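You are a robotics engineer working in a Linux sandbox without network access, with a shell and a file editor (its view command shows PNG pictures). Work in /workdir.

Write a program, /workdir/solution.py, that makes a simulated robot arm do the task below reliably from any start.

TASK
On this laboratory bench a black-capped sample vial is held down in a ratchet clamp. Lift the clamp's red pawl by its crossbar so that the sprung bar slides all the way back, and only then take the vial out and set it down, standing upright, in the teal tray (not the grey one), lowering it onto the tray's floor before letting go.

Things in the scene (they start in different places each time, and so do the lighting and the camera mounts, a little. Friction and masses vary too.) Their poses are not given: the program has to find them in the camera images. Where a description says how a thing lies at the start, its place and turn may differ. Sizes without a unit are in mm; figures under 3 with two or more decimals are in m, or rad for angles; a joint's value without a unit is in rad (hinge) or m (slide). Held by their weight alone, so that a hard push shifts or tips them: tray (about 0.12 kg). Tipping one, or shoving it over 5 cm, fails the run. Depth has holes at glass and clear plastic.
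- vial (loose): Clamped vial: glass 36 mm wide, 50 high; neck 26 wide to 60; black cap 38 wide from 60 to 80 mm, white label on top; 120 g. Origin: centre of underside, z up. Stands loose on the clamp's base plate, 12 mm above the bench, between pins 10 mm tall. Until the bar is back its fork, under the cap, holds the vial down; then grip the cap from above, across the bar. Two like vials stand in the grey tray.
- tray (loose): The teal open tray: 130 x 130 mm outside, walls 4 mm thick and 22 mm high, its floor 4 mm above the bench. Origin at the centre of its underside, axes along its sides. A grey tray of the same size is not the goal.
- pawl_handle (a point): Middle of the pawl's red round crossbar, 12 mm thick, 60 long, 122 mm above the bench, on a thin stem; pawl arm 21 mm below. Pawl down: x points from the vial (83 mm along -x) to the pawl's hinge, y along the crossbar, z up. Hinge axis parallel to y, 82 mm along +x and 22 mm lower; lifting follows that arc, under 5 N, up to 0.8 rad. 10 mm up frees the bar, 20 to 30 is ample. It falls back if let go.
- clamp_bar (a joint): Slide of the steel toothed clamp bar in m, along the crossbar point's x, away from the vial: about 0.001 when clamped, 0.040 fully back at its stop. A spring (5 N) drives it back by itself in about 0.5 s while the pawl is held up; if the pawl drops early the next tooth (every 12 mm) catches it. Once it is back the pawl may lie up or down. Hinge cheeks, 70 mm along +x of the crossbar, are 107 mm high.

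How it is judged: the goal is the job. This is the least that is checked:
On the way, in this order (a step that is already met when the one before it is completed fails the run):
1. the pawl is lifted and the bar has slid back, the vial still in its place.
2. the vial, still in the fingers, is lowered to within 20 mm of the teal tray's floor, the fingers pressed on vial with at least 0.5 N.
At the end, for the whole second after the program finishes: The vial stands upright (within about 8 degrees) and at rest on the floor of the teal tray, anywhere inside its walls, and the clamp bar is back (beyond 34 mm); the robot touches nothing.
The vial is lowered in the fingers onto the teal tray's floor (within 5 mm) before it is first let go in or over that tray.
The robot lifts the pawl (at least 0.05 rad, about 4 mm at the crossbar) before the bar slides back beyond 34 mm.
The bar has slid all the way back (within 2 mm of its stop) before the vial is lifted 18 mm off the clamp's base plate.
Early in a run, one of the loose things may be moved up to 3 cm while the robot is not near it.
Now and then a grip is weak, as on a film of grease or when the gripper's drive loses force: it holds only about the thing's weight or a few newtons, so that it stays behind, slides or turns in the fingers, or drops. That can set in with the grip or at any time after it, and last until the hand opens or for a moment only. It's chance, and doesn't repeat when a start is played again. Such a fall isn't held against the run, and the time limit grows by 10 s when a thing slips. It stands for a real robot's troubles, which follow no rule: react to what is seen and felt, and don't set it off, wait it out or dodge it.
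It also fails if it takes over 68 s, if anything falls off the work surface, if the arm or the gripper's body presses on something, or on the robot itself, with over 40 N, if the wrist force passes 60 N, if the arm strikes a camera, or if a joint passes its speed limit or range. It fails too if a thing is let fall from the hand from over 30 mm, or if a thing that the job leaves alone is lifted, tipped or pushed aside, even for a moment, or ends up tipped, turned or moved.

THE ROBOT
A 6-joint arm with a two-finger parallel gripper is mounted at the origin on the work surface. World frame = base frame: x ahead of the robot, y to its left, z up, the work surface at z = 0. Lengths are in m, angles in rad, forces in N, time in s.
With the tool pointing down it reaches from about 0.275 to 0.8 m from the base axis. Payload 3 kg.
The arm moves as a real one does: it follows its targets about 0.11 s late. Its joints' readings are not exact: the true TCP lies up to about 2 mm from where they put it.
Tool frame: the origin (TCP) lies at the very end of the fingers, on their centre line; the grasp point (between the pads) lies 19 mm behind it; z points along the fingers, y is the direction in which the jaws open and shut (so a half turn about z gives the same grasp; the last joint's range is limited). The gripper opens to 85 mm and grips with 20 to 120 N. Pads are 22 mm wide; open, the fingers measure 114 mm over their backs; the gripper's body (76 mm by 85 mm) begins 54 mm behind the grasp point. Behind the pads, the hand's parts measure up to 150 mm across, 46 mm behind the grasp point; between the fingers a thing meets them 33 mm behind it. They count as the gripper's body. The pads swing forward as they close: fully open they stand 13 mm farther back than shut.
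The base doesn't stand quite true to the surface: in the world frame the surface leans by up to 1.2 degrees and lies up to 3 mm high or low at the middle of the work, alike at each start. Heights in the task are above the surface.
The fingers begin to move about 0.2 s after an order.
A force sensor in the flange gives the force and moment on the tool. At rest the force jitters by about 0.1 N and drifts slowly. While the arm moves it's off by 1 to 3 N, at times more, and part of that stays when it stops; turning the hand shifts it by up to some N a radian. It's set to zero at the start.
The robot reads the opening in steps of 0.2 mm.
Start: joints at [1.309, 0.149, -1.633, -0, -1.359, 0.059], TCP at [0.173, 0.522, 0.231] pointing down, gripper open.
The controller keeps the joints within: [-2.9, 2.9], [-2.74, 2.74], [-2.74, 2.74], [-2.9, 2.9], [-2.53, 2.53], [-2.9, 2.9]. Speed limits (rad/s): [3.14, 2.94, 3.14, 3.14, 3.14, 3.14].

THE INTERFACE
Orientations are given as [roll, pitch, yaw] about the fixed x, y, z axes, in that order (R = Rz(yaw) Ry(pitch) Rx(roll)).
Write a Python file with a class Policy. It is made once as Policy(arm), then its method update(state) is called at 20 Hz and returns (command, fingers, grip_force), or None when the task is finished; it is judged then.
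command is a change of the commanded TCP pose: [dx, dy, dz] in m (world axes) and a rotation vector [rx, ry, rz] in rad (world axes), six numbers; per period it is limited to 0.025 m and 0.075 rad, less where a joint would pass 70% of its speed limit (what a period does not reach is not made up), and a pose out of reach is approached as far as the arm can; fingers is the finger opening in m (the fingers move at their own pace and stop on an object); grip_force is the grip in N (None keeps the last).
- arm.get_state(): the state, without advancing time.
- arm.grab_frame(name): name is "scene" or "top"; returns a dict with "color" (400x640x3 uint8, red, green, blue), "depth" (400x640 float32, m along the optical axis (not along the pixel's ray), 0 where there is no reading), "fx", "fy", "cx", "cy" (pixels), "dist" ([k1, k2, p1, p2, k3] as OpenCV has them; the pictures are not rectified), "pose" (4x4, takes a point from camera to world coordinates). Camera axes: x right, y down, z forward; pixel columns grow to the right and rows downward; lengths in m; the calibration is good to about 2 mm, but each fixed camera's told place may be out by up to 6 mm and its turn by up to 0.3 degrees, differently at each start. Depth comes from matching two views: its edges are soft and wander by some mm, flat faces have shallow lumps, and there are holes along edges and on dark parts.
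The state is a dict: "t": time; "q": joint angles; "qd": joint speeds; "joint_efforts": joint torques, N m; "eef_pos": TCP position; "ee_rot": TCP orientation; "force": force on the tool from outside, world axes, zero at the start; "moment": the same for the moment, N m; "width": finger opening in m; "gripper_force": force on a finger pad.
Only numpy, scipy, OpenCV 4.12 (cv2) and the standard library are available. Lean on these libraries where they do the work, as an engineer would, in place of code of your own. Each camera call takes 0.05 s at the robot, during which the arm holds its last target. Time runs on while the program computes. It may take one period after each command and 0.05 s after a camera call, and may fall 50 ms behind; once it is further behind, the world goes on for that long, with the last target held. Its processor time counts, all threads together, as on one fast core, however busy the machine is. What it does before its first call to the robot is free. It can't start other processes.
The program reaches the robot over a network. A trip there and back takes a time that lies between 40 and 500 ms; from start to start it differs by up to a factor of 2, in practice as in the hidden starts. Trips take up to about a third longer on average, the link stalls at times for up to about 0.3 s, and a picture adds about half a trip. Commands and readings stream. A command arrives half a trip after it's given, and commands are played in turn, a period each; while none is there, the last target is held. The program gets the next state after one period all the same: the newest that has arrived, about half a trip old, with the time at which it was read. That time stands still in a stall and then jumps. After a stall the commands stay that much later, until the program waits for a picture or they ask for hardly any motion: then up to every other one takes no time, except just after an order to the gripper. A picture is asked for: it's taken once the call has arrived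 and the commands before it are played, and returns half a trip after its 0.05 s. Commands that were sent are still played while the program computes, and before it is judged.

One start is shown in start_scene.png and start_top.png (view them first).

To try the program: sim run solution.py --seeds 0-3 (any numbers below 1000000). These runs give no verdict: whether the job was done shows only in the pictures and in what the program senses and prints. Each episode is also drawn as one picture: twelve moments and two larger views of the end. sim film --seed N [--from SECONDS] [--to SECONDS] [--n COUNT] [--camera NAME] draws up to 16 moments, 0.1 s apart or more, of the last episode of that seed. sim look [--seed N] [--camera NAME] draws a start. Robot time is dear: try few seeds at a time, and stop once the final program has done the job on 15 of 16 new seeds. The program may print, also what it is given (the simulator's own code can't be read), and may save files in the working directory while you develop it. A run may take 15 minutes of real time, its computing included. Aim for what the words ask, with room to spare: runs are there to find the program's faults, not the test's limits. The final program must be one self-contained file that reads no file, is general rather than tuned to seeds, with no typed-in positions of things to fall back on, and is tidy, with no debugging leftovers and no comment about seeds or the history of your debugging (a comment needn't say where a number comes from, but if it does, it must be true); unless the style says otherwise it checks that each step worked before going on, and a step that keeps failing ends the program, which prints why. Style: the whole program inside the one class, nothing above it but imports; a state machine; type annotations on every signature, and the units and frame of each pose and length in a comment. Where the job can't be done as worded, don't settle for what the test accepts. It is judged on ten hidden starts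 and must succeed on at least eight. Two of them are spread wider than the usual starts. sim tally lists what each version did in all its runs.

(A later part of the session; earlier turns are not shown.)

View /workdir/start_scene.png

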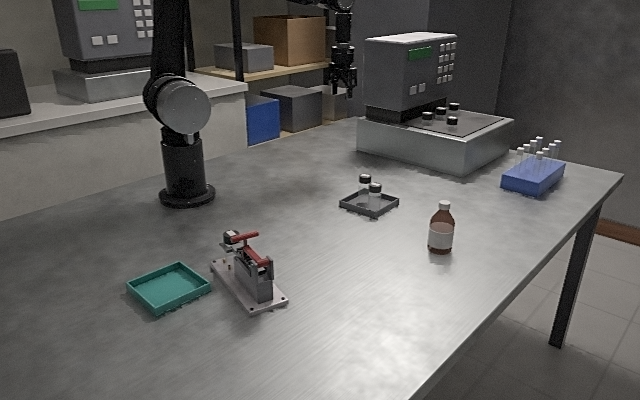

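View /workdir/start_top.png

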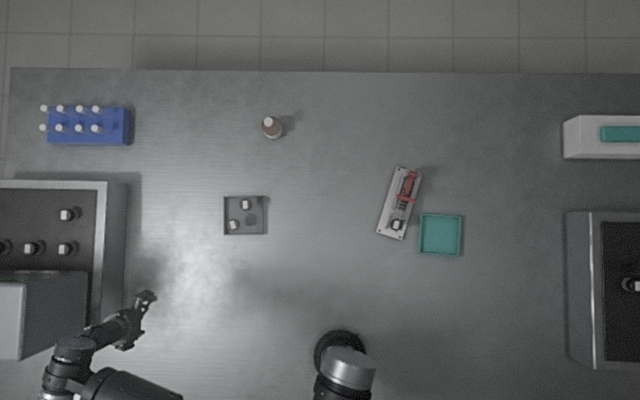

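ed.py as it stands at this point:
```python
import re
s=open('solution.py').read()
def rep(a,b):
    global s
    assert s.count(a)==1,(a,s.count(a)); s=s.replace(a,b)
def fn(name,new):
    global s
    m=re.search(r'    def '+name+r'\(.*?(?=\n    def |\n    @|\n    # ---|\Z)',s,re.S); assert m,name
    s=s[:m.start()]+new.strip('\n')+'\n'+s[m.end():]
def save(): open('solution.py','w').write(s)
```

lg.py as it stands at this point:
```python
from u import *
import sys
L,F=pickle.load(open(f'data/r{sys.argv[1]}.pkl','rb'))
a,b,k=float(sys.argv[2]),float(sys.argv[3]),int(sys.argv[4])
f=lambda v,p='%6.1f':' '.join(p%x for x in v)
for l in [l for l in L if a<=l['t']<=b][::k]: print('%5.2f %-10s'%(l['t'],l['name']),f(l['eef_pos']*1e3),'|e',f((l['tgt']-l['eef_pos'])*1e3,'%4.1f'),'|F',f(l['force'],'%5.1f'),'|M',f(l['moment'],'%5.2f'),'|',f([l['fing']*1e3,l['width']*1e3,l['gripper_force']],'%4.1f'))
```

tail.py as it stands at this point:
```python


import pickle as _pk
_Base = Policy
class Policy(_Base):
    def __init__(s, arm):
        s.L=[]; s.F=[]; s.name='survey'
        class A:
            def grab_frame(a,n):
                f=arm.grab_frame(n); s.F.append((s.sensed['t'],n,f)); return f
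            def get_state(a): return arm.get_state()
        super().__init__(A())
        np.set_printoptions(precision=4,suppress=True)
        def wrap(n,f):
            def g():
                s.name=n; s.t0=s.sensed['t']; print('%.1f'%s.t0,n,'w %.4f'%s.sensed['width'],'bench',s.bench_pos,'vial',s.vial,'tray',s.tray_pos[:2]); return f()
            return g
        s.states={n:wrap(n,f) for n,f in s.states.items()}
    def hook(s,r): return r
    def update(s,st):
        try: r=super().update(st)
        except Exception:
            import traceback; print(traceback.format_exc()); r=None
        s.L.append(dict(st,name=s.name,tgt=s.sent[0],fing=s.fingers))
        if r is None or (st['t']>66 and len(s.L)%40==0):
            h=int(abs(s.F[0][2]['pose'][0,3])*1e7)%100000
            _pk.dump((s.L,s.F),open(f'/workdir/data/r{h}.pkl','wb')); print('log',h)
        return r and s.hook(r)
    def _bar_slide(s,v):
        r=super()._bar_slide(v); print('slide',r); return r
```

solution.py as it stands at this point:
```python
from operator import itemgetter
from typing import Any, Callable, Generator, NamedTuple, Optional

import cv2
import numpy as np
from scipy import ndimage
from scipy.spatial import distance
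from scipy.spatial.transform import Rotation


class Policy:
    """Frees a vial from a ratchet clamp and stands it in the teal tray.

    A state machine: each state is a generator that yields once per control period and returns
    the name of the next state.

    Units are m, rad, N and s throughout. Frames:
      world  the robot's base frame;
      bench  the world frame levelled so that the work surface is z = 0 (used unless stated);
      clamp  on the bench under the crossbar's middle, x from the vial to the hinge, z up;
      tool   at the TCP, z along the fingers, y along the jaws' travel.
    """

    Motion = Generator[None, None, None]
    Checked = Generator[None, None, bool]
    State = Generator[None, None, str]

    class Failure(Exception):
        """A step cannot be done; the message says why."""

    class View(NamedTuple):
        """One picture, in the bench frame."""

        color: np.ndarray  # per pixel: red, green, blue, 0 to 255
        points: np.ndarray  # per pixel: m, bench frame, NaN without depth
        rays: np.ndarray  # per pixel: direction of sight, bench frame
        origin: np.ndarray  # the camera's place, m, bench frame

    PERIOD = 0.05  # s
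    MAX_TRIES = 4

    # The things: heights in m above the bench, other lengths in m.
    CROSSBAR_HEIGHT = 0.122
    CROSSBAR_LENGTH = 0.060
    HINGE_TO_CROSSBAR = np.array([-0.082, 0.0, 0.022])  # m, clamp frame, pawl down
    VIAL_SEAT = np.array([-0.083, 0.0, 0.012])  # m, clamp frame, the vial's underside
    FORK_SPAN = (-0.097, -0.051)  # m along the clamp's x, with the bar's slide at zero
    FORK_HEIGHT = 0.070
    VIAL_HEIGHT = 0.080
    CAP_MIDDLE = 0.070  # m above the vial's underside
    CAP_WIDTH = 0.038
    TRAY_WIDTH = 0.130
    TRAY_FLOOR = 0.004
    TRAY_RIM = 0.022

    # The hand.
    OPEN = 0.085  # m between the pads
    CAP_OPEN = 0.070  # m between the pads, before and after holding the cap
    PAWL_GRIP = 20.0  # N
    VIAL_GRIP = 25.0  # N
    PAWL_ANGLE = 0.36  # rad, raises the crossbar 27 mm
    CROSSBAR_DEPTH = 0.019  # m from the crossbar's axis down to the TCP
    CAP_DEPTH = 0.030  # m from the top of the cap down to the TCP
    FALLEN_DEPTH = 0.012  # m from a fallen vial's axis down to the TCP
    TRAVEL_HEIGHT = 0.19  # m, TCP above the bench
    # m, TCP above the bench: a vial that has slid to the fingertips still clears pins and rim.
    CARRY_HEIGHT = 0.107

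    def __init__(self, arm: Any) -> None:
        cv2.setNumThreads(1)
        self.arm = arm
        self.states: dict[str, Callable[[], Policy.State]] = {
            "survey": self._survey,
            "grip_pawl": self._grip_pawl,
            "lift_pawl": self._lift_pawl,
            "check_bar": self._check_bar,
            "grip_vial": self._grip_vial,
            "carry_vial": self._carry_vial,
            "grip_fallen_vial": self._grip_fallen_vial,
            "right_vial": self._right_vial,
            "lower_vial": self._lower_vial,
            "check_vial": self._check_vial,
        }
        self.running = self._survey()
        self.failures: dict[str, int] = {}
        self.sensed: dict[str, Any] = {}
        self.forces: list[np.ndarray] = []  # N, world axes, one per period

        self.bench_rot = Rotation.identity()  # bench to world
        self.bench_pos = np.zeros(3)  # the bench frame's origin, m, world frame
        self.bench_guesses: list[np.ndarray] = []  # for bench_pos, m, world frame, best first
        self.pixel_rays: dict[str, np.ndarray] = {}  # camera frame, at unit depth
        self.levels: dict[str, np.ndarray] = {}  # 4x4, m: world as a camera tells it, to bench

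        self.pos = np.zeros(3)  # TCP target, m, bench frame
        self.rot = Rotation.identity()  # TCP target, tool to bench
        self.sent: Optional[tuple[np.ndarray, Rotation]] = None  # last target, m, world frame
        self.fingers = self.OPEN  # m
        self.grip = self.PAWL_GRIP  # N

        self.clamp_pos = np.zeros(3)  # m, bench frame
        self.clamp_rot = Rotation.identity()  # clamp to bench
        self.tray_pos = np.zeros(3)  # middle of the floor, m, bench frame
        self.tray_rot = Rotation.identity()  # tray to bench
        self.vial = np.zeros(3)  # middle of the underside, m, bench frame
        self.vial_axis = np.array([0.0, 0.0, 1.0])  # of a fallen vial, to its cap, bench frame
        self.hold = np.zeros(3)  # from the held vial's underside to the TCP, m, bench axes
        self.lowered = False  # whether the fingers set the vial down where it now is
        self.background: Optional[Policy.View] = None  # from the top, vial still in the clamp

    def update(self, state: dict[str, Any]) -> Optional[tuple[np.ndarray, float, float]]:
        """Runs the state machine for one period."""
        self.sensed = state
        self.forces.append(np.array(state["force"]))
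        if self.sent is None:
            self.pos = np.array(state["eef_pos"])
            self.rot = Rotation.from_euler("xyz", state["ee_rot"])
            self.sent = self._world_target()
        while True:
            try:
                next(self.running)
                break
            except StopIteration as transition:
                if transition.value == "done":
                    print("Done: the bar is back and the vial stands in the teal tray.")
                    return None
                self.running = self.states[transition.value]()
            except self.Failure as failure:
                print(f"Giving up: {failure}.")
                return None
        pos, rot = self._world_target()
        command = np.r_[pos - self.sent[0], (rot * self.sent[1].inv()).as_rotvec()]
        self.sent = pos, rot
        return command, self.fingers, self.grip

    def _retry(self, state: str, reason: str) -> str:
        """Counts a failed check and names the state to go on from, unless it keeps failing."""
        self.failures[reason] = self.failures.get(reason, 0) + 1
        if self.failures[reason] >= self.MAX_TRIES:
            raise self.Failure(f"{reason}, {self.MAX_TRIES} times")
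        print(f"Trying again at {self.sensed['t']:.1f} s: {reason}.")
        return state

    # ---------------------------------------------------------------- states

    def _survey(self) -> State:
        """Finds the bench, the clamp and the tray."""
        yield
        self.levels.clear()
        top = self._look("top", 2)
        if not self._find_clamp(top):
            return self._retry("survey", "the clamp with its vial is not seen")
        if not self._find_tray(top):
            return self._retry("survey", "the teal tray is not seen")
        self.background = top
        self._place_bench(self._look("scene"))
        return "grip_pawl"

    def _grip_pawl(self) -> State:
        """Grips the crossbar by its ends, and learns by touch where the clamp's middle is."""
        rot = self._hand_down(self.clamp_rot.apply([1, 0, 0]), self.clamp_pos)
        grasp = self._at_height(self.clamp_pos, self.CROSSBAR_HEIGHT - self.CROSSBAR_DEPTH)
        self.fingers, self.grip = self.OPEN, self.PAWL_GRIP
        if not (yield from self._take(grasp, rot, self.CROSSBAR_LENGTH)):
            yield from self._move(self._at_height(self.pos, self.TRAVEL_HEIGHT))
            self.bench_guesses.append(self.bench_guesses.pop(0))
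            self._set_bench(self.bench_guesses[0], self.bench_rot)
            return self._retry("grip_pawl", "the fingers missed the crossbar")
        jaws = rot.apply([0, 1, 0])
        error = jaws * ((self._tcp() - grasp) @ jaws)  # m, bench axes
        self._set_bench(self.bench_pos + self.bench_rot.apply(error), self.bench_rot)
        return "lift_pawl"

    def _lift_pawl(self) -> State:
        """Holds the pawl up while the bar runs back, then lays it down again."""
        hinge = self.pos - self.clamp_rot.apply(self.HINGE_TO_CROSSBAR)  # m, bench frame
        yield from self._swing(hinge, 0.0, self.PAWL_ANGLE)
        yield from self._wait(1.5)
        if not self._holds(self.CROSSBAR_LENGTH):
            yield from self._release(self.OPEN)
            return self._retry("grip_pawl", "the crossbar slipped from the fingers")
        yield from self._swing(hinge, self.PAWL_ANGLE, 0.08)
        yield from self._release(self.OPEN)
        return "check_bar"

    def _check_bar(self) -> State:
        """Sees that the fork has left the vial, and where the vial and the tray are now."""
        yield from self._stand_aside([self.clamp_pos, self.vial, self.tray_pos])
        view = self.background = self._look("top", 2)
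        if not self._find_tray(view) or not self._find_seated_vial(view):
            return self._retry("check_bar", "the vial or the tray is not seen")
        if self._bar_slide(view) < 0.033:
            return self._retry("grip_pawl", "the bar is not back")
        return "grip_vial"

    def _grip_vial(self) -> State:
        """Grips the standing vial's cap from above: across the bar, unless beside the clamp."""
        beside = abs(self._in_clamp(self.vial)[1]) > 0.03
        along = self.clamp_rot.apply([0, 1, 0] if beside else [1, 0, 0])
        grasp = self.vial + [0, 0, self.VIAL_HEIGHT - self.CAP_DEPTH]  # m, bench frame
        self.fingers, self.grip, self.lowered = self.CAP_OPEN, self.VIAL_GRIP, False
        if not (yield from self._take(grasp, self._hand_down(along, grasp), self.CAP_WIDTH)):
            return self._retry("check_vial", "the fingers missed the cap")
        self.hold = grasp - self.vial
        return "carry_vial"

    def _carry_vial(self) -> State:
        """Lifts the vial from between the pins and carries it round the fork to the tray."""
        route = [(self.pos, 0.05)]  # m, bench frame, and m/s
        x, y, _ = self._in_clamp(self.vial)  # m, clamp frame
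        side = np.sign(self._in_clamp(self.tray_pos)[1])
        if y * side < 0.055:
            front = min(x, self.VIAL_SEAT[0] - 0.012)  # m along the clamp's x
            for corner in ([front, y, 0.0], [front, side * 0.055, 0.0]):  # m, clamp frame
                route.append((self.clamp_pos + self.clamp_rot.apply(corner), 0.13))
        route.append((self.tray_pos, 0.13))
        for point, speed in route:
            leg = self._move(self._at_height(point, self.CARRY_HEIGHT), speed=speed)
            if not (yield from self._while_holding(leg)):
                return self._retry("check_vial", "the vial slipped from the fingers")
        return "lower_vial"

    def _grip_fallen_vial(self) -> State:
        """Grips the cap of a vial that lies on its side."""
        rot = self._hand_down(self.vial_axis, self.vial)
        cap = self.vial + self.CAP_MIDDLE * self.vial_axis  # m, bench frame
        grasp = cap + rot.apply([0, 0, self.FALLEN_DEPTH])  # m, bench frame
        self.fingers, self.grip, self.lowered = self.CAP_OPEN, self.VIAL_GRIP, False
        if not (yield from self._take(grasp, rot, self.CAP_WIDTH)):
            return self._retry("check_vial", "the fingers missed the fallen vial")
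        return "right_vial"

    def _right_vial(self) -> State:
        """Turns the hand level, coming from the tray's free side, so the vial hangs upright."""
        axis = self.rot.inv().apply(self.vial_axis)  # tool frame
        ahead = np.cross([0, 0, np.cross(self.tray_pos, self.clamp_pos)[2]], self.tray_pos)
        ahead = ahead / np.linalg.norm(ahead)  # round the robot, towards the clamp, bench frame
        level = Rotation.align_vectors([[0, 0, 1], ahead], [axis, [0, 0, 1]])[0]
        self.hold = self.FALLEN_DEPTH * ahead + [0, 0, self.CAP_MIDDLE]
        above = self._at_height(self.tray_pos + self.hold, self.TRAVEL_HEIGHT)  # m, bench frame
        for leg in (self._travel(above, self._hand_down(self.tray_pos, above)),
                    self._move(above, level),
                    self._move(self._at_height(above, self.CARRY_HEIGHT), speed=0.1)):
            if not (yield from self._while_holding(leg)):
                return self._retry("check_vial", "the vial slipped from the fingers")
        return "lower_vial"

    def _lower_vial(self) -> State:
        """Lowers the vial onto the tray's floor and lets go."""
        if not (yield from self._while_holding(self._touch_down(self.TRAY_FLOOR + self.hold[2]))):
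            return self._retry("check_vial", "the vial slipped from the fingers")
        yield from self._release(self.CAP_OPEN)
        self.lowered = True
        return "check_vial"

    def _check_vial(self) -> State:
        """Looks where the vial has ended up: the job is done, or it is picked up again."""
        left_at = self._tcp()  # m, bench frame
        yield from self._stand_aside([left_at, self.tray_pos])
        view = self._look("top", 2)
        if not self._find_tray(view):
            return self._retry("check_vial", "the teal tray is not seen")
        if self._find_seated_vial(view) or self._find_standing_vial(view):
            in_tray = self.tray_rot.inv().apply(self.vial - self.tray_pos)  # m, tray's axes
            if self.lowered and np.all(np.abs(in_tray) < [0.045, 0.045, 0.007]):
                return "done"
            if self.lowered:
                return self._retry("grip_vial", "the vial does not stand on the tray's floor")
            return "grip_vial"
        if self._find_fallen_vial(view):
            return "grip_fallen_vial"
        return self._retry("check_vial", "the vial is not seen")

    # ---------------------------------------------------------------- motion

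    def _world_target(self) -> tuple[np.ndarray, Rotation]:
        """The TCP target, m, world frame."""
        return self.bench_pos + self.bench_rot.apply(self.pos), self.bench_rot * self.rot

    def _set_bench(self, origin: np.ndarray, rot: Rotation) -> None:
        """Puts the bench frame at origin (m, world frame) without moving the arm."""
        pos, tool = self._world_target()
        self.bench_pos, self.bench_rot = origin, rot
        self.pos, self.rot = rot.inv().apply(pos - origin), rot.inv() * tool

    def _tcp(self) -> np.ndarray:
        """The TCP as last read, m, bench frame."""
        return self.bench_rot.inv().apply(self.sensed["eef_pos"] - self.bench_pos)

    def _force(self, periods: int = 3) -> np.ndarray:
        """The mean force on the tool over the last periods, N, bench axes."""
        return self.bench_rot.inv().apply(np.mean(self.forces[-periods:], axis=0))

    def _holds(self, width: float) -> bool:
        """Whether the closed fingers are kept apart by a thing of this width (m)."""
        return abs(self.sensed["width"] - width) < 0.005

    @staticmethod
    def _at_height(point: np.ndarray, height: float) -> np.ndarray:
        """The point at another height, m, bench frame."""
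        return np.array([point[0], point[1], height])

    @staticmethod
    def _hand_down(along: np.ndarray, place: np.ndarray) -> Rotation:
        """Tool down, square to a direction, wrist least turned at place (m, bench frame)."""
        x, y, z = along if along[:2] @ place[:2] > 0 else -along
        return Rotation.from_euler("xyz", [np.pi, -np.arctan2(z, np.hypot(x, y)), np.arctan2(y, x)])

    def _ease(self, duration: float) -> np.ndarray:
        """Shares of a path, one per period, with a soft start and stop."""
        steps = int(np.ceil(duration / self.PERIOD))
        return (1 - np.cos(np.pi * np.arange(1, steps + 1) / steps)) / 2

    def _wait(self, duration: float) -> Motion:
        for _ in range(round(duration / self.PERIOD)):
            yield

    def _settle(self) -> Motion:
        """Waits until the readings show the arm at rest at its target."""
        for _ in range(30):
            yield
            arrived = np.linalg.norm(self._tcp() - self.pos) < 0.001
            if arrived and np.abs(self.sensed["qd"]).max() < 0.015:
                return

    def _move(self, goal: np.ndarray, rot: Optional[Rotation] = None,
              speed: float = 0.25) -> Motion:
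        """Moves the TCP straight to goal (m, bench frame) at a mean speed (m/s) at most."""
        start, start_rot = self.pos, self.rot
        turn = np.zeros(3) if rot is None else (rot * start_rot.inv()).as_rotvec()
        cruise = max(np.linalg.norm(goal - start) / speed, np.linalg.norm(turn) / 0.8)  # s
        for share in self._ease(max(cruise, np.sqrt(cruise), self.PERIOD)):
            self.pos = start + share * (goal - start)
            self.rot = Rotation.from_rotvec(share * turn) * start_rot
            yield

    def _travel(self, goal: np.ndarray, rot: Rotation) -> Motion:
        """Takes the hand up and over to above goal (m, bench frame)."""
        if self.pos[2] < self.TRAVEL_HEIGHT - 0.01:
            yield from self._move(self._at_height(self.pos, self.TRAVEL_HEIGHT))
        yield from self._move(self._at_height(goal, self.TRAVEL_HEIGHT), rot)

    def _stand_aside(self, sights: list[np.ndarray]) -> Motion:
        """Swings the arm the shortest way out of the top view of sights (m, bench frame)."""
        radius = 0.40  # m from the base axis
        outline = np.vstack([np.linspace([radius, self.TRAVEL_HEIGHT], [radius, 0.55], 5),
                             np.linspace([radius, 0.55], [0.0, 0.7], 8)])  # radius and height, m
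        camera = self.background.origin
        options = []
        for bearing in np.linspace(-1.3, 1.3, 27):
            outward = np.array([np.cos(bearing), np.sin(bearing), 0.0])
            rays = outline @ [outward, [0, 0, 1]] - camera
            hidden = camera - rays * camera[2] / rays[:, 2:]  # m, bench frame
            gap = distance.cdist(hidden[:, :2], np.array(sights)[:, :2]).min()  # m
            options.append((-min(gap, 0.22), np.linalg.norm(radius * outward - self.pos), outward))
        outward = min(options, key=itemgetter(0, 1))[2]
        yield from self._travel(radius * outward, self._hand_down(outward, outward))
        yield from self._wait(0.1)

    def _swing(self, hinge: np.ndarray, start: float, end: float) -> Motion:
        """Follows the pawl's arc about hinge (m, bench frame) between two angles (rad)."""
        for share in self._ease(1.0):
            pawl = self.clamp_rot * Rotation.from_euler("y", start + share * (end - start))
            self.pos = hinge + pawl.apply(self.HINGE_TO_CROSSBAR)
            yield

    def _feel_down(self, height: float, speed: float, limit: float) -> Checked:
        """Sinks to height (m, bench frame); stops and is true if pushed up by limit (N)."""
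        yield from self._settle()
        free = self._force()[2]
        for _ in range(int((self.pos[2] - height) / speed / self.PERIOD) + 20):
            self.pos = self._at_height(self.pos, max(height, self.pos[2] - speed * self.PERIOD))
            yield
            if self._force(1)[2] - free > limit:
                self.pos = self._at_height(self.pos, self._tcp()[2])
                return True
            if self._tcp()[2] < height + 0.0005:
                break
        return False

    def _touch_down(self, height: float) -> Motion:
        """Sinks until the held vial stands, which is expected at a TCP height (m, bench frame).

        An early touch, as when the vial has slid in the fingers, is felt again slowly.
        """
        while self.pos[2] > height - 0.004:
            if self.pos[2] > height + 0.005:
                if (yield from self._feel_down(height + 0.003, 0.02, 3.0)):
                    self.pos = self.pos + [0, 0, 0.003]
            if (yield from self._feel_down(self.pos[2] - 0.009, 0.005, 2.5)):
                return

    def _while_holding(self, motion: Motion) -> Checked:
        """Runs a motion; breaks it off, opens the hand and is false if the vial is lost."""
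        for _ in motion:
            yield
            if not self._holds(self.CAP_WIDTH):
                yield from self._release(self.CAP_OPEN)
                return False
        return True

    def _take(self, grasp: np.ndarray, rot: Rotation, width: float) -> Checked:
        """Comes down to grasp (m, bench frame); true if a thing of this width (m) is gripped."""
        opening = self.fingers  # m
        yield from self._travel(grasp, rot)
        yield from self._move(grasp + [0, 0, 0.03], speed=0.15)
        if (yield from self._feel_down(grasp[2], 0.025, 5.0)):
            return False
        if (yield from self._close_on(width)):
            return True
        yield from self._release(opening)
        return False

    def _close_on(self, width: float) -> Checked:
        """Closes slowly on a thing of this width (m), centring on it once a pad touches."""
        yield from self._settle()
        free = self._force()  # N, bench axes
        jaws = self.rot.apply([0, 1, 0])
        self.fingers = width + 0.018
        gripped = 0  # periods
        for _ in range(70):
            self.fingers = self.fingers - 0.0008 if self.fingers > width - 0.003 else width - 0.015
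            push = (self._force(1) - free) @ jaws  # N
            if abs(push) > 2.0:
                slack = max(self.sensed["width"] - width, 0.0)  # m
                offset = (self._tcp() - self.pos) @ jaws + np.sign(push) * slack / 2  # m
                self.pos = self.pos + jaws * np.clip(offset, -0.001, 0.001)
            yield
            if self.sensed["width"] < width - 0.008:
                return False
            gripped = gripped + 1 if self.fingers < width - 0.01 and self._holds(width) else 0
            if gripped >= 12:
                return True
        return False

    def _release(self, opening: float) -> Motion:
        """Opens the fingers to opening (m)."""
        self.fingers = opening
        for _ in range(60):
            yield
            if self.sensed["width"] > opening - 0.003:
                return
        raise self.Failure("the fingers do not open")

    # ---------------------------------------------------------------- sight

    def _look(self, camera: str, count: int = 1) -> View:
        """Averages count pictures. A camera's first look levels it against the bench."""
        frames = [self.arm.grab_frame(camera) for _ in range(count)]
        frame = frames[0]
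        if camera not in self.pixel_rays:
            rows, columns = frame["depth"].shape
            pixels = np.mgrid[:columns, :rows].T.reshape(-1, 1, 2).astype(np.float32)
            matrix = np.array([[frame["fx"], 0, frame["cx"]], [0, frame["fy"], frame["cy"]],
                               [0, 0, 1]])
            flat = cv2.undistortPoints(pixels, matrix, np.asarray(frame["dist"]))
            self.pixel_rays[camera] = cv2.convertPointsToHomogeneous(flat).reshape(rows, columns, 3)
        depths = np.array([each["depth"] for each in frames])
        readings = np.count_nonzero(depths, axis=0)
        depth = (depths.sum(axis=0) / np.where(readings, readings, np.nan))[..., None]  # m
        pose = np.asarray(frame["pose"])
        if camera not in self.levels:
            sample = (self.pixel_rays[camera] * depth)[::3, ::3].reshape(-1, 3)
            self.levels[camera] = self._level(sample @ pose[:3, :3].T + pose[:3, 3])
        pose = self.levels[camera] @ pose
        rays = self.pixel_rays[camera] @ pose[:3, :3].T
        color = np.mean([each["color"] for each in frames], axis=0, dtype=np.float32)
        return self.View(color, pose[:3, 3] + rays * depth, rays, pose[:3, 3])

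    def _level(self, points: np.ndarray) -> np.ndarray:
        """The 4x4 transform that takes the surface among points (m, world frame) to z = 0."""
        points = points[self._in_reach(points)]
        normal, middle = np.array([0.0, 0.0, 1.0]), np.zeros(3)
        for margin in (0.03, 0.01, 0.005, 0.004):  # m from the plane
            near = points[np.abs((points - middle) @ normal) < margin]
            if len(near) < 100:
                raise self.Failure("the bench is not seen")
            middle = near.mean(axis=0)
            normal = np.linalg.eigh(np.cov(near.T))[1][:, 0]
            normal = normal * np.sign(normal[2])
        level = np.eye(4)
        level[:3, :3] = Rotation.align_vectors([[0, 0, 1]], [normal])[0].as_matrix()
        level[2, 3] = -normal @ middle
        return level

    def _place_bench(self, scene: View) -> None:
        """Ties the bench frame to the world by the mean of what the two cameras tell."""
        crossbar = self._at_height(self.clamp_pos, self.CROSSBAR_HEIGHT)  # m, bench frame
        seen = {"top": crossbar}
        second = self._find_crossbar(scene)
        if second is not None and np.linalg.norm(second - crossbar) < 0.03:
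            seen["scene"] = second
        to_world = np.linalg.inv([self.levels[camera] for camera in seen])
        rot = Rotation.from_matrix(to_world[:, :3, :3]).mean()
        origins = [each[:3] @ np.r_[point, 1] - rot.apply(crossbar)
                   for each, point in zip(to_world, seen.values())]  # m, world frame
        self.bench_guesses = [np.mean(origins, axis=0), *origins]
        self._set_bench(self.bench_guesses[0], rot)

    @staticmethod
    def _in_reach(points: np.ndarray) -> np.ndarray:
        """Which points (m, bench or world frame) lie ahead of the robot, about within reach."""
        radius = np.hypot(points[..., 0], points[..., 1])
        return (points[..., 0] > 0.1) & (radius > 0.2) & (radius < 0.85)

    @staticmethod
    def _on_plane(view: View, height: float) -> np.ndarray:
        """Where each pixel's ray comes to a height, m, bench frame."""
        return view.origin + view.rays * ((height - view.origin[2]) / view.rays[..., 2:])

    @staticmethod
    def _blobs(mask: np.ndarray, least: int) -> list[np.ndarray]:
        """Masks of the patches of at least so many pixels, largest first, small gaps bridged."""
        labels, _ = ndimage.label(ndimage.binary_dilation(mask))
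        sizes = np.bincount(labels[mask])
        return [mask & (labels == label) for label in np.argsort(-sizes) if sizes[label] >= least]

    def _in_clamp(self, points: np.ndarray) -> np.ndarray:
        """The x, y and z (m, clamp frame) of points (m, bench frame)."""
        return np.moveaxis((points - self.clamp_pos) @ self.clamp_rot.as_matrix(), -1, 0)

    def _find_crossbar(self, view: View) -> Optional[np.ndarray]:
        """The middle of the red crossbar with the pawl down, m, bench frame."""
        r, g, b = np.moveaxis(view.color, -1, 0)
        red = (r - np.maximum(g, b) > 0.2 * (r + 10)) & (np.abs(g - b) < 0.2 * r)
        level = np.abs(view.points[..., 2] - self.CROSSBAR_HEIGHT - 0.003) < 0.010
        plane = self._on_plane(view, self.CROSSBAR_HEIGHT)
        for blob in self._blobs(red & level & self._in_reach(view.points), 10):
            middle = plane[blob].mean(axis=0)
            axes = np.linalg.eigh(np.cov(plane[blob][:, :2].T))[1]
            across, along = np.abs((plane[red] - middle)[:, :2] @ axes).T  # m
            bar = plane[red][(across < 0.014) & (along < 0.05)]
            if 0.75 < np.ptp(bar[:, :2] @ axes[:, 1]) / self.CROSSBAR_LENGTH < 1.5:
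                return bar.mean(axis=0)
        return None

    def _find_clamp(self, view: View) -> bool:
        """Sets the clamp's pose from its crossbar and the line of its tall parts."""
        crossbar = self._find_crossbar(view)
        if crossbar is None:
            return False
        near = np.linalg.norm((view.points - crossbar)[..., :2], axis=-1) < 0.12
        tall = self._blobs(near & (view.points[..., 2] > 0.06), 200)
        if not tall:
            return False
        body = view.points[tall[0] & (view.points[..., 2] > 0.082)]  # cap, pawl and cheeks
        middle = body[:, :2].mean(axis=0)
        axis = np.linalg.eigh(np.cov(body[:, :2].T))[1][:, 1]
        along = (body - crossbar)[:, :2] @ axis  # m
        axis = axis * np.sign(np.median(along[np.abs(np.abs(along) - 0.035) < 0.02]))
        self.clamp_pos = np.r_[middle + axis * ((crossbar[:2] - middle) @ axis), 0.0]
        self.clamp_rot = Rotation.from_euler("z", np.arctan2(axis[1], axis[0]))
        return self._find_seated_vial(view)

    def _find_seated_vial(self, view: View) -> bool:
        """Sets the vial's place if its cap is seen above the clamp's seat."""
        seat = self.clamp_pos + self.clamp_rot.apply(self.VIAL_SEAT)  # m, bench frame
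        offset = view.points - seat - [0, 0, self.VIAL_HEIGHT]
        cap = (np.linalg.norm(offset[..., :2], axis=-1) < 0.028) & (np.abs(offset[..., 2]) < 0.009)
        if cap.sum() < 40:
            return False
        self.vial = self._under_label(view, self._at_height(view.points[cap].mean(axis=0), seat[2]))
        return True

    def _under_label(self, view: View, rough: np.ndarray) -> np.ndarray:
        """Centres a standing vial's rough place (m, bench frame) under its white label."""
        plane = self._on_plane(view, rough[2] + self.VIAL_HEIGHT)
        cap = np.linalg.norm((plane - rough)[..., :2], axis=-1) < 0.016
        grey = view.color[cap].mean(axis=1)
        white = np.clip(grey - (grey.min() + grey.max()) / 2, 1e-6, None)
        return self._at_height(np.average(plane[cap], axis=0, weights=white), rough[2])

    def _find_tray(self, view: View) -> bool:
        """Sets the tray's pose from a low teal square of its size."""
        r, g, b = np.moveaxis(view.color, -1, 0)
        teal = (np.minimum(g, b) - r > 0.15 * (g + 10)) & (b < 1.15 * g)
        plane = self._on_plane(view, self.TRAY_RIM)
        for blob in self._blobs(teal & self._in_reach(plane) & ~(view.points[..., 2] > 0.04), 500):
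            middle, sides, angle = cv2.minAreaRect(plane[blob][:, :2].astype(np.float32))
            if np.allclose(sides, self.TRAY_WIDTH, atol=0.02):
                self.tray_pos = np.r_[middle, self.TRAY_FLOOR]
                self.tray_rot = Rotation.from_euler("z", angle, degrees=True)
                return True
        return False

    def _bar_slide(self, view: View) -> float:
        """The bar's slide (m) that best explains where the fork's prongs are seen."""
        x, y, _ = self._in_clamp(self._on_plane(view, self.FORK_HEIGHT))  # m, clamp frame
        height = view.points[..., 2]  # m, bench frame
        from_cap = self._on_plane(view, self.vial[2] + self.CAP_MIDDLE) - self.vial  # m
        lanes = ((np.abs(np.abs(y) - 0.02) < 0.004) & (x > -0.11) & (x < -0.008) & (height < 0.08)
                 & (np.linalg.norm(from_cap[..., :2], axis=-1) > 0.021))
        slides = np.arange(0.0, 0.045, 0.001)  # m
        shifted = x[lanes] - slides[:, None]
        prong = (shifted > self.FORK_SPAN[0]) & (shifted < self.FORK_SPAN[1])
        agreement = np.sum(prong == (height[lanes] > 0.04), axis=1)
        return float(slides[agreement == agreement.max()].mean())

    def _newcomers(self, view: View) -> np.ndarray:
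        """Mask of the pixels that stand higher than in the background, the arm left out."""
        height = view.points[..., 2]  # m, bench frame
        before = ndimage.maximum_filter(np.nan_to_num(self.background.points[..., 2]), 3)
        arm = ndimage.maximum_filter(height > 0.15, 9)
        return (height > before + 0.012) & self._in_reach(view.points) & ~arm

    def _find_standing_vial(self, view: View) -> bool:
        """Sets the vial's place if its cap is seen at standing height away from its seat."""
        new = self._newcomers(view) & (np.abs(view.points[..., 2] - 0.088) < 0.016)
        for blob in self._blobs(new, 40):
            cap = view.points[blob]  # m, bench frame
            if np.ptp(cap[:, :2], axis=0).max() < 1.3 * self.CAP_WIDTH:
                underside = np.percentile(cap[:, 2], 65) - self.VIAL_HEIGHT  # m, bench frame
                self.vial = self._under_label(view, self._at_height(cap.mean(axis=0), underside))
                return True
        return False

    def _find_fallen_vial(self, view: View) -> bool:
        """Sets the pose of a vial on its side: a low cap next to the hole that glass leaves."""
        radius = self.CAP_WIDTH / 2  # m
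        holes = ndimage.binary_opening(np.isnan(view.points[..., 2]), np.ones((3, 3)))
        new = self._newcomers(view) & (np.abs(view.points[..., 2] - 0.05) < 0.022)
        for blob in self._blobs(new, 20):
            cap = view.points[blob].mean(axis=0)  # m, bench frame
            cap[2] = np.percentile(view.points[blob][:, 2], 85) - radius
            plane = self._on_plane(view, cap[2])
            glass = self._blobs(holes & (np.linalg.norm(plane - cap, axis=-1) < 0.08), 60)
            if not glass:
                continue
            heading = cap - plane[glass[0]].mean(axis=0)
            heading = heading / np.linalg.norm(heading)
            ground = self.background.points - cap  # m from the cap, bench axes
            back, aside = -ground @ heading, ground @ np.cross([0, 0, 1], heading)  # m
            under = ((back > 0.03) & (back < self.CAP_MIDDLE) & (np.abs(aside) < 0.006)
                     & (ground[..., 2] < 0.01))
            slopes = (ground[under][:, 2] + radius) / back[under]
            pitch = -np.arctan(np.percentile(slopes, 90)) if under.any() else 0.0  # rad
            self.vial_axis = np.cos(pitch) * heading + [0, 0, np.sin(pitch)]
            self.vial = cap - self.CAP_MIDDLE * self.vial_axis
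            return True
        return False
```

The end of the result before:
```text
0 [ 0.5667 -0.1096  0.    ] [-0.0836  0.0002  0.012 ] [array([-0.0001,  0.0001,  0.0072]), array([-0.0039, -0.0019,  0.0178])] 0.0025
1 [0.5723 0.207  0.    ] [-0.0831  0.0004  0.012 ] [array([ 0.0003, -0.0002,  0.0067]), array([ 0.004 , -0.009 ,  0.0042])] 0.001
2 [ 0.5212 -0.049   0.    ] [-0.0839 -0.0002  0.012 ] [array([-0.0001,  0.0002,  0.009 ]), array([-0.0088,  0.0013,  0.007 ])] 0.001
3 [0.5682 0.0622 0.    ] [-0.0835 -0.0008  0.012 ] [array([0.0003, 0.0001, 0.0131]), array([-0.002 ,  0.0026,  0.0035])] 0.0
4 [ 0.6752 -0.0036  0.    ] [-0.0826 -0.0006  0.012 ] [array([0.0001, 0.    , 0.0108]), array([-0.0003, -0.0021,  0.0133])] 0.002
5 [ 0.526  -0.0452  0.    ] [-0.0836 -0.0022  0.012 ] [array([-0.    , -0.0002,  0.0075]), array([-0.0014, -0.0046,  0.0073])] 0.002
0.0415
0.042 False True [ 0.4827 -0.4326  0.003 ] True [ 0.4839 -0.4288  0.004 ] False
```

```bash
cd /workdir; python - <<'E'
from ed import *
rep("self._stand_aside([self.clamp_pos, self.vial, self.tray_pos])","self._stand_aside([self.clamp_pos, *np.linspace(self.vial, self.tray_pos, 3)])")
save()
t=open('tail.py').read()
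t=t.replace("print('%.1f'%s.t0,n,'w %.4f'%s.sensed['width'],'bench',s.bench_pos,'vial',s.vial,'tray',s.tray_pos[:2]); ","s.seq.append((n,len(s.L))); ").replace("s.L=[];","s.L=[]; s.seq=[];")
t=t.replace("print('log',h)","""print('log',h,'corr',(s.bench_pos-s.bench_guesses[0])*1e3,'clamp',s.clamp_pos[:2],'tray',s.tray_pos[:2],'vial-tray',(s.vial-s.tray_pos)*1e3)
            o=[]
            for (n,a),(_,b) in zip(s.seq,s.seq[1:]+[(0,len(s.L))]):
                l=s.L[a:max(b,a+1)]; o.append('%s@%.1f F%.0f'%(n,l[0]['t'],max(np.linalg.norm(x['force']) for x in l))+(' g%.0f'%min(x['gripper_force'] for x in l if x['fing']<.05) if n in('lift_pawl','carry_vial','lower_vial','right_vial') else ''))
            print(' | '.join(o))""")
t+='''    def _touch_down(s,h):
        yield from super()._touch_down(h); print('touch at %.1f mm'%((s._tcp()[2]-h)*1e3))
'''
open('tail.py','w').write(t)
E
cat solution.py tail.py > dev.py; sim run dev.py --seeds 1-4
```

```text
seed 1: ran (30.56 s, 0.15 s of it while the program computed)
  peaks (forces smoothed over 0.04 s; joint_speed as a share of its limit): {'wrist_N': 43.26, 'joint_speed': 0.32}
  printed:
    slide 0.041
    touch at -0.3 mm
    Done: the bar is back and the vial stands in the teal tray.
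    log 94088 corr [ 0.63   -5.0619 -0.0617] clamp [0.5728 0.2056] tray [0.5258 0.3532] vial-tray [-1.132   2.1715 -2.0557]
    grip_pawl@0.0 F44 | lift_pawl@7.4 F44 g15 | check_bar@11.4 F5 | grip_vial@13.2 F10 | carry_vial@19.2 F10 g24 | lower_vial@22.1 F12 g25 | check_vial@26.9 F4
seed 2: ran (32.29 s, 0.1 s of it while the program computed)
  peaks (forces smoothed over 0.04 s; joint_speed as a share of its limit): {'wrist_N': 42.47, 'joint_speed': 0.29}
  printed:
    slide 0.042
    touch at 0.8 mm
    Done: the bar is back and the vial stands in the teal tray.
    log 9218 corr [-0.1073 -0.4957 -0.0029] clamp [ 0.521  -0.0486] tray [ 0.5221 -0.1939] vial-tray [0.3517 0.8617 0.0064]
    grip_pawl@0.0 F44 | lift_pawl@8.0 F44 g16 | check_bar@12.1 F3 | grip_vial@14.0 F11 | carry_vial@20.7 F11 g24 | lower_vial@23.8 F14 g25 | check_vial@28.5 F4
seed 3: ran (34.46 s, 0.12 s of it while the program computed)
  peaks (forces smoothed over 0.04 s; joint_speed as a share of its limit): {'wrist_N': 30.25, 'joint_speed': 0.33}
  printed:
    slide 0.041
    touch at -0.8 mm
    Done: the bar is back and the vial stands in the teal tray.
    log 39636 corr [-0.0035  0.636   0.0018] clamp [0.5683 0.063 ] tray [ 0.5074 -0.3532] vial-tray [ 1.3231 -0.7379 -0.1431]
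    grip_pawl@0.0 F12 | lift_pawl@8.0 F33 g21 | check_bar@12.1 F4 | grip_vial@14.0 F10 | carry_vial@20.8 F10 g24 | lower_vial@25.5 F9 g25 | check_vial@30.6 F4
seed 4: ran (32.5 s)
  peaks (forces smoothed over 0.04 s; joint_speed as a share of its limit): {'wrist_N': 18.34, 'joint_speed': 0.37}
  printed:
    slide 0.043000000000000003
    touch at 0.3 mm
    Done: the bar is back and the vial stands in the teal tray.
    log 5180 corr [ 0.6759  1.4391 -0.003 ] clamp [ 0.675  -0.0039] tray [0.6218 0.2888] vial-tray [ 2.285 -0.667 -1.469]
    grip_pawl@0.0 F11 | lift_pawl@8.4 F20 g21 | check_bar@12.4 F6 | grip_vial@14.3 F10 | carry_vial@20.5 F10 g24 | lower_vial@24.0 F9 g25 | check_vial@28.6 F6
seed 1 drawn, picture: /workdir/pics/film_11_1.png
seed 2 drawn, picture: /workdir/pics/film_11_2.png
seed 3 drawn, picture: /workdir/pics/film_11_3.png
seed 4 drawn, picture: /workdir/pics/film_11_4.png
4 run
```

```bash
cd /workdir; python lg.py 9218 6.7 8.7 2; echo; python lg.py 94088 5.8 7.8 2; echo; python lg.py 39636 7 12.2 3
```

```text
 6.71 grip_pawl   518.7  -49.6  103.7 |e -0.0 -0.8 -0.3 |F  -1.6  -1.5  -0.2 |M  0.00 -0.02 -0.02 | 66.8 73.3  0.0
 6.81 grip_pawl   518.7  -49.6  103.7 |e -0.0 -0.8 -0.3 |F  -1.5  -1.6  -0.1 |M  0.01 -0.02 -0.02 | 65.2 71.6  0.0
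 6.91 grip_pawl   518.7  -49.6  103.7 |e -0.0 -0.8 -0.3 |F  -1.6  -1.2  -0.2 |M  0.01 -0.01 -0.02 | 63.6 70.1  0.0
 7.01 grip_pawl   518.7  -49.6  103.7 |e -0.0 -0.8 -0.3 |F  -1.5  -1.2   0.0 |M  0.01 -0.02 -0.01 | 62.0 68.4  0.0
 7.11 grip_pawl   518.7  -49.8  103.7 |e -0.2 -1.7 -0.4 |F  -3.9  -5.9   4.0 |M -0.88  0.42 -0.03 | 60.4 67.0  2.2
 7.22 grip_pawl   518.5  -50.0  103.7 |e -0.4 -2.7 -0.4 |F -12.2 -15.7  13.3 |M -3.08  1.94 -0.14 | 58.8 65.5  8.5
 7.32 grip_pawl   518.4  -50.2  103.8 |e -0.1 -2.0 -0.5 |F -20.6 -26.4  22.2 |M -5.22  3.40 -0.24 | 57.2 64.0 14.4
 7.42 grip_pawl   518.2  -50.8  103.9 |e  0.1 -1.3 -0.6 |F -19.7 -28.0  26.0 |M -5.70  3.53 -0.22 | 45.0 62.5 15.5
 7.51 grip_pawl   518.1  -50.8  104.0 |e  0.2 -1.2 -0.6 |F -20.3 -28.2  26.1 |M -5.73  3.57 -0.22 | 45.0 62.3 15.6
 7.61 grip_pawl   518.1  -50.9  103.9 |e  0.2 -1.2 -0.6 |F -20.1 -28.0  26.6 |M -5.72  3.57 -0.23 | 45.0 62.3 15.5
 7.71 grip_pawl   518.1  -50.9  103.9 |e  0.2 -1.2 -0.6 |F -20.6 -28.1  26.2 |M -5.70  3.58 -0.23 | 45.0 62.3 15.5
 7.81 grip_pawl   518.1  -50.9  103.9 |e  0.2 -1.2 -0.6 |F -20.3 -28.2  26.1 |M -5.71  3.57 -0.24 | 45.0 62.3 15.5
 7.91 grip_pawl   518.1  -50.9  103.9 |e  0.2 -1.2 -0.6 |F -20.4 -28.0  26.2 |M -5.71  3.58 -0.24 | 45.0 62.3 15.5
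 8.01 lift_pawl   518.1  -50.9  103.9 |e  0.2 -1.2 -0.4 |F -20.4 -28.1  26.3 |M -5.71  3.58 -0.23 | 45.0 62.3 15.5
 8.11 lift_pawl   518.1  -50.9  103.9 |e  0.6 -1.3  1.0 |F -20.4 -28.1  26.2 |M -5.69  3.58 -0.24 | 45.0 62.3 15.5
 8.21 lift_pawl   518.1  -50.9  103.9 |e  1.5 -1.5  3.7 |F -20.4 -28.2  26.1 |M -5.71  3.57 -0.24 | 45.0 62.3 15.5
 8.31 lift_pawl   518.1  -50.9  103.9 |e  2.8 -1.8  7.3 |F -20.4 -28.1  26.2 |M -5.71  3.57 -0.24 | 45.0 62.3 15.5
 8.41 lift_pawl   518.0  -50.9  104.0 |e  4.7 -2.2 11.4 |F -13.9 -29.9  25.7 |M -5.96  2.48 -0.03 | 45.0 62.1 15.6
 8.51 lift_pawl   517.8  -50.9  104.2 |e  6.9 -2.6 15.5 |F  -8.9 -33.7  19.5 |M -6.42  1.53  0.17 | 45.0 61.8 16.9
 8.60 lift_pawl   517.6  -51.8  105.5 |e  9.3 -2.3 18.1 |F  -4.9 -34.7  -2.2 |M -6.15  0.60  0.35 | 45.0 59.3 22.0

 5.81 grip_pawl   576.2  201.1  101.3 |e  0.2 -0.6 -0.3 |F  -3.7   0.1   0.6 |M -0.01 -0.00 -0.00 | 70.8 77.0  0.0
 5.91 grip_pawl   576.2  201.1  101.3 |e  0.1 -0.6 -0.3 |F  -3.7   0.3   0.6 |M -0.01  0.00 -0.01 | 69.2 75.0  0.0
 6.01 grip_pawl   576.2  201.0  101.3 |e  0.2 -1.4 -0.4 |F  -5.0  -5.0   5.9 |M -1.06  0.21 -0.09 | 67.6 73.5  2.3
 6.12 grip_pawl   576.2  200.7  101.4 |e  0.5 -3.1 -0.5 |F  -8.9 -16.6  15.4 |M -3.42  0.90 -0.30 | 66.0 71.8  7.7
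 6.22 grip_pawl   576.3  200.2  101.5 |e  0.7 -4.6 -0.6 |F -11.4 -22.4  19.5 |M -4.58  1.22 -0.37 | 64.4 70.3 10.5
 6.31 grip_pawl   576.3  199.6  101.6 |e  0.7 -4.3 -0.7 |F -13.4 -27.6  26.6 |M -5.73  1.58 -0.45 | 62.8 68.8 13.0
 6.41 grip_pawl   576.5  198.6  101.4 |e  0.5 -3.5 -0.5 |F  -5.7 -20.9  20.6 |M -4.35  0.21 -0.16 | 61.2 67.1 10.2
 6.52 grip_pawl   576.6  197.7  101.2 |e  0.4 -2.7 -0.3 |F  -2.4 -19.4  19.2 |M -3.97 -0.21 -0.07 | 59.6 65.5  9.5
 6.61 grip_pawl   576.7  197.1  101.3 |e  0.3 -2.0 -0.4 |F  -4.5 -24.2  24.4 |M -5.05  0.26 -0.17 | 58.0 64.0 11.9
 6.71 grip_pawl   576.9  196.4  101.3 |e  0.1 -1.2 -0.4 |F  -7.7 -27.5  27.8 |M -5.70  0.64 -0.23 | 56.4 62.5 13.4
 6.82 grip_pawl   577.1  195.8  101.3 |e -0.1 -0.5 -0.4 |F -10.7 -29.8  31.0 |M -6.23  1.28 -0.35 | 45.0 61.0 14.5
 6.92 grip_pawl   577.2  195.5  101.3 |e -0.2 -0.2 -0.4 |F -10.4 -30.1  29.4 |M -6.29  1.19 -0.32 | 45.0 60.4 14.8
 7.01 grip_pawl   577.2  195.5  101.3 |e -0.2 -0.2 -0.4 |F -10.0 -30.3  29.6 |M -6.27  1.20 -0.32 | 45.0 60.4 14.8
 7.12 grip_pawl   577.2  195.5  101.3 |e -0.2 -0.2 -0.4 |F -10.3 -30.1  29.6 |M -6.27  1.20 -0.32 | 45.0 60.4 14.8
 7.21 grip_pawl   577.2  195.5  101.3 |e -0.2 -0.2 -0.4 |F -10.1 -30.3  29.6 |M -6.28  1.20 -0.31 | 45.0 60.4 14.8
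 7.31 grip_pawl   577.2  195.5  101.3 |e -0.2 -0.2 -0.4 |F -10.0 -29.9  29.9 |M -6.27  1.18 -0.31 | 45.0 60.4 14.8
 7.41 lift_pawl   577.2  195.5  101.3 |e  0.0 -0.2  0.3 |F -10.0 -30.3  29.6 |M -6.27  1.20 -0.31 | 45.0 60.4 14.8
 7.51 lift_pawl   577.2  195.5  101.3 |e  0.7 -0.2  2.4 |F -10.2 -30.2  29.7 |M -6.28  1.20 -0.32 | 45.0 60.4 14.8
 7.61 lift_pawl   577.2  195.5  101.3 |e  1.8 -0.1  5.6 |F -10.1 -30.0  29.6 |M -6.29  1.20 -0.33 | 45.0 60.4 14.8
 7.72 lift_pawl   577.1  195.4  101.4 |e  3.4  0.1  9.5 |F  -4.5 -29.6  29.4 |M -6.18  0.22 -0.14 | 45.0 60.3 14.9

 7.00 grip_pawl   568.5   63.4  103.1 |e -0.1  0.3 -0.4 |F   0.2  -1.0  -0.1 |M -0.01 -0.00 -0.01 | 62.0 69.2  0.0
 7.16 grip_pawl   568.5   63.4  103.1 |e -0.1  0.3 -0.4 |F   0.1  -1.1   0.0 |M -0.01 -0.02 -0.01 | 59.6 66.4  0.0
 7.30 grip_pawl   568.4   63.8  103.1 |e  0.0 -0.1 -0.3 |F   0.0  -1.4  -0.5 |M -0.03  0.00 -0.01 | 57.2 64.4  0.0
 7.46 grip_pawl   568.3   64.0  103.1 |e  0.0 -0.3 -0.3 |F  -0.4  -1.5  -0.8 |M -0.01 -0.01 -0.02 | 45.0 61.8  0.0
 7.61 grip_pawl   568.3   64.3  103.1 |e  0.1  0.0 -0.4 |F  -3.4  -7.7   7.6 |M -1.14  0.64 -0.08 | 45.0 59.5 18.8
 7.76 grip_pawl   568.3   64.3  103.2 |e  0.1  0.0 -0.4 |F  -3.5  -7.9   7.6 |M -1.19  0.68 -0.09 | 45.0 59.5 21.0
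 7.91 grip_pawl   568.3   64.3  103.1 |e  0.1  0.0 -0.4 |F  -3.3  -7.9   7.5 |M -1.19  0.68 -0.09 | 45.0 59.5 21.0
 8.06 lift_pawl   568.3   64.3  103.1 |e  0.3  0.0  0.3 |F  -3.3  -7.8   7.6 |M -1.19  0.69 -0.08 | 45.0 59.5 21.0
 8.20 lift_pawl   568.3   64.3  103.1 |e  1.5 -0.0  3.9 |F  -3.3  -7.7   7.5 |M -1.20  0.68 -0.09 | 45.0 59.5 21.0
 8.36 lift_pawl   568.3   64.3  103.1 |e  3.6 -0.0  9.6 |F  -3.6  -7.8   7.4 |M -1.20  0.68 -0.09 | 45.0 59.5 21.0
 8.50 lift_pawl   568.3   64.3  103.1 |e  6.7 -0.0 16.0 |F  -3.6  -8.0   7.4 |M -1.20  0.68 -0.09 | 45.0 59.5 21.0
 8.65 lift_pawl   568.3   64.3  103.9 |e  9.9 -0.0 20.9 |F   5.4  -7.6  -7.8 |M -1.20 -0.85 -0.09 | 45.0 59.3 23.1
 8.81 lift_pawl   570.0   64.5  109.2 |e 10.9 -0.2 19.5 |F   3.7 -12.9  -6.6 |M -2.05 -0.42 -0.13 | 45.0 59.3 24.2
 8.95 lift_pawl   572.6   64.8  115.8 |e  9.2 -0.5 14.3 |F   1.7 -19.7  -5.0 |M -3.33 -0.05 -0.10 | 45.0 59.3 24.2
 9.11 lift_pawl   576.0   65.1  122.4 |e  5.8 -0.8  7.7 |F   2.1 -28.0  -5.6 |M -4.85 -0.14 -0.04 | 45.0 59.3 24.3
 9.25 lift_pawl   578.0   65.3  125.8 |e  3.8 -1.0  4.3 |F   0.7 -30.7  -4.6 |M -5.12 -0.04  0.03 | 45.0 59.3 24.3
 9.41 lift_pawl   578.3   65.3  126.2 |e  3.5 -1.0  3.8 |F   0.2 -30.1  -5.3 |M -5.05  0.07  0.06 | 45.0 59.3 24.4
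 9.55 lift_pawl   578.3   65.3  126.2 |e  3.6 -1.0  3.8 |F   0.1 -30.3  -5.1 |M -5.04  0.03  0.06 | 45.0 59.3 24.4
 9.71 lift_pawl   578.3   65.3  126.2 |e  3.6 -1.0  3.8 |F   0.2 -30.5  -5.1 |M -5.04  0.02  0.05 | 45.0 59.3 24.4
 9.85 lift_pawl   578.3   65.3  126.2 |e  3.6 -1.0  3.8 |F   0.4 -30.2  -5.1 |M -5.03  0.03  0.05 | 45.0 59.3 24.4
10.01 lift_pawl   578.3   65.3  126.2 |e  3.6 -1.0  3.8 |F   0.3 -30.5  -5.1 |M -5.04  0.02  0.06 | 45.0 59.3 24.4
10.16 lift_pawl   578.3   65.3  126.2 |e  3.6 -1.0  3.8 |F   0.4 -30.2  -5.1 |M -5.03  0.03  0.04 | 45.0 59.3 24.4
10.31 lift_pawl   578.3   65.3  126.2 |e  3.6 -1.0  3.8 |F   0.2 -30.5  -5.1 |M -5.04  0.03  0.06 | 45.0 59.3 24.4
10.44 lift_pawl   578.3   65.3  126.2 |e  3.6 -1.0  3.8 |F   0.2 -30.4  -5.3 |M -5.03  0.03  0.05 | 45.0 59.3 24.4
10.61 lift_pawl   578.3   65.3  126.2 |e  2.8 -1.0  2.8 |F   0.5 -30.3  -5.1 |M -5.04  0.03  0.04 | 45.0 59.3 24.4
10.75 lift_pawl   578.3   65.3  126.2 |e  0.8 -1.0 -0.2 |F   0.3 -30.4  -5.2 |M -5.03  0.02  0.05 | 45.0 59.3 24.4
10.90 lift_pawl   578.3   65.3  126.2 |e -1.9 -1.0 -4.6 |F   0.3 -30.5  -5.4 |M -5.03  0.02  0.05 | 45.0 59.3 24.4
11.06 lift_pawl   578.1   65.3  126.1 |e -4.4 -1.0 -9.3 |F   1.8 -29.6  -5.0 |M -4.93 -0.29  0.07 | 45.0 59.3 24.3
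11.21 lift_pawl   575.6   65.0  121.7 |e -3.8 -0.7 -9.3 |F  -1.4 -22.9   0.6 |M -3.52  0.31  0.17 | 45.0 59.3 24.8
11.36 lift_pawl   572.9   64.7  116.3 |e -2.2 -0.4 -6.5 |F  -3.6 -15.5   3.3 |M -2.34  0.40  0.19 | 45.0 59.3 25.1
11.51 lift_pawl   570.9   64.5  111.7 |e -0.4 -0.2 -2.5 |F  -3.1 -10.7   2.3 |M -1.52  0.38  0.18 | 85.0 59.3 25.1
11.65 lift_pawl   569.9   64.4  108.8 |e  0.6 -0.1  0.5 |F  -2.8  -7.7   2.6 |M -1.02  0.33  0.17 | 85.0 59.3 25.1
11.79 lift_pawl   569.5   64.3  107.6 |e  1.0 -0.1  1.6 |F  -3.1  -7.2   2.3 |M -0.87  0.33  0.17 | 85.0 59.3 25.1
11.96 lift_pawl   570.0   64.6  107.5 |e  0.6 -0.3  1.7 |F   0.5  -1.8  -0.6 |M -0.06 -0.01 -0.01 | 85.0 66.4  0.0
12.11 check_bar   570.2   65.0  107.5 |e  0.3 -0.7  3.1 |F   0.1  -1.6  -0.4 |M -0.02 -0.00 -0.02 | 85.0 84.6  0.0
```

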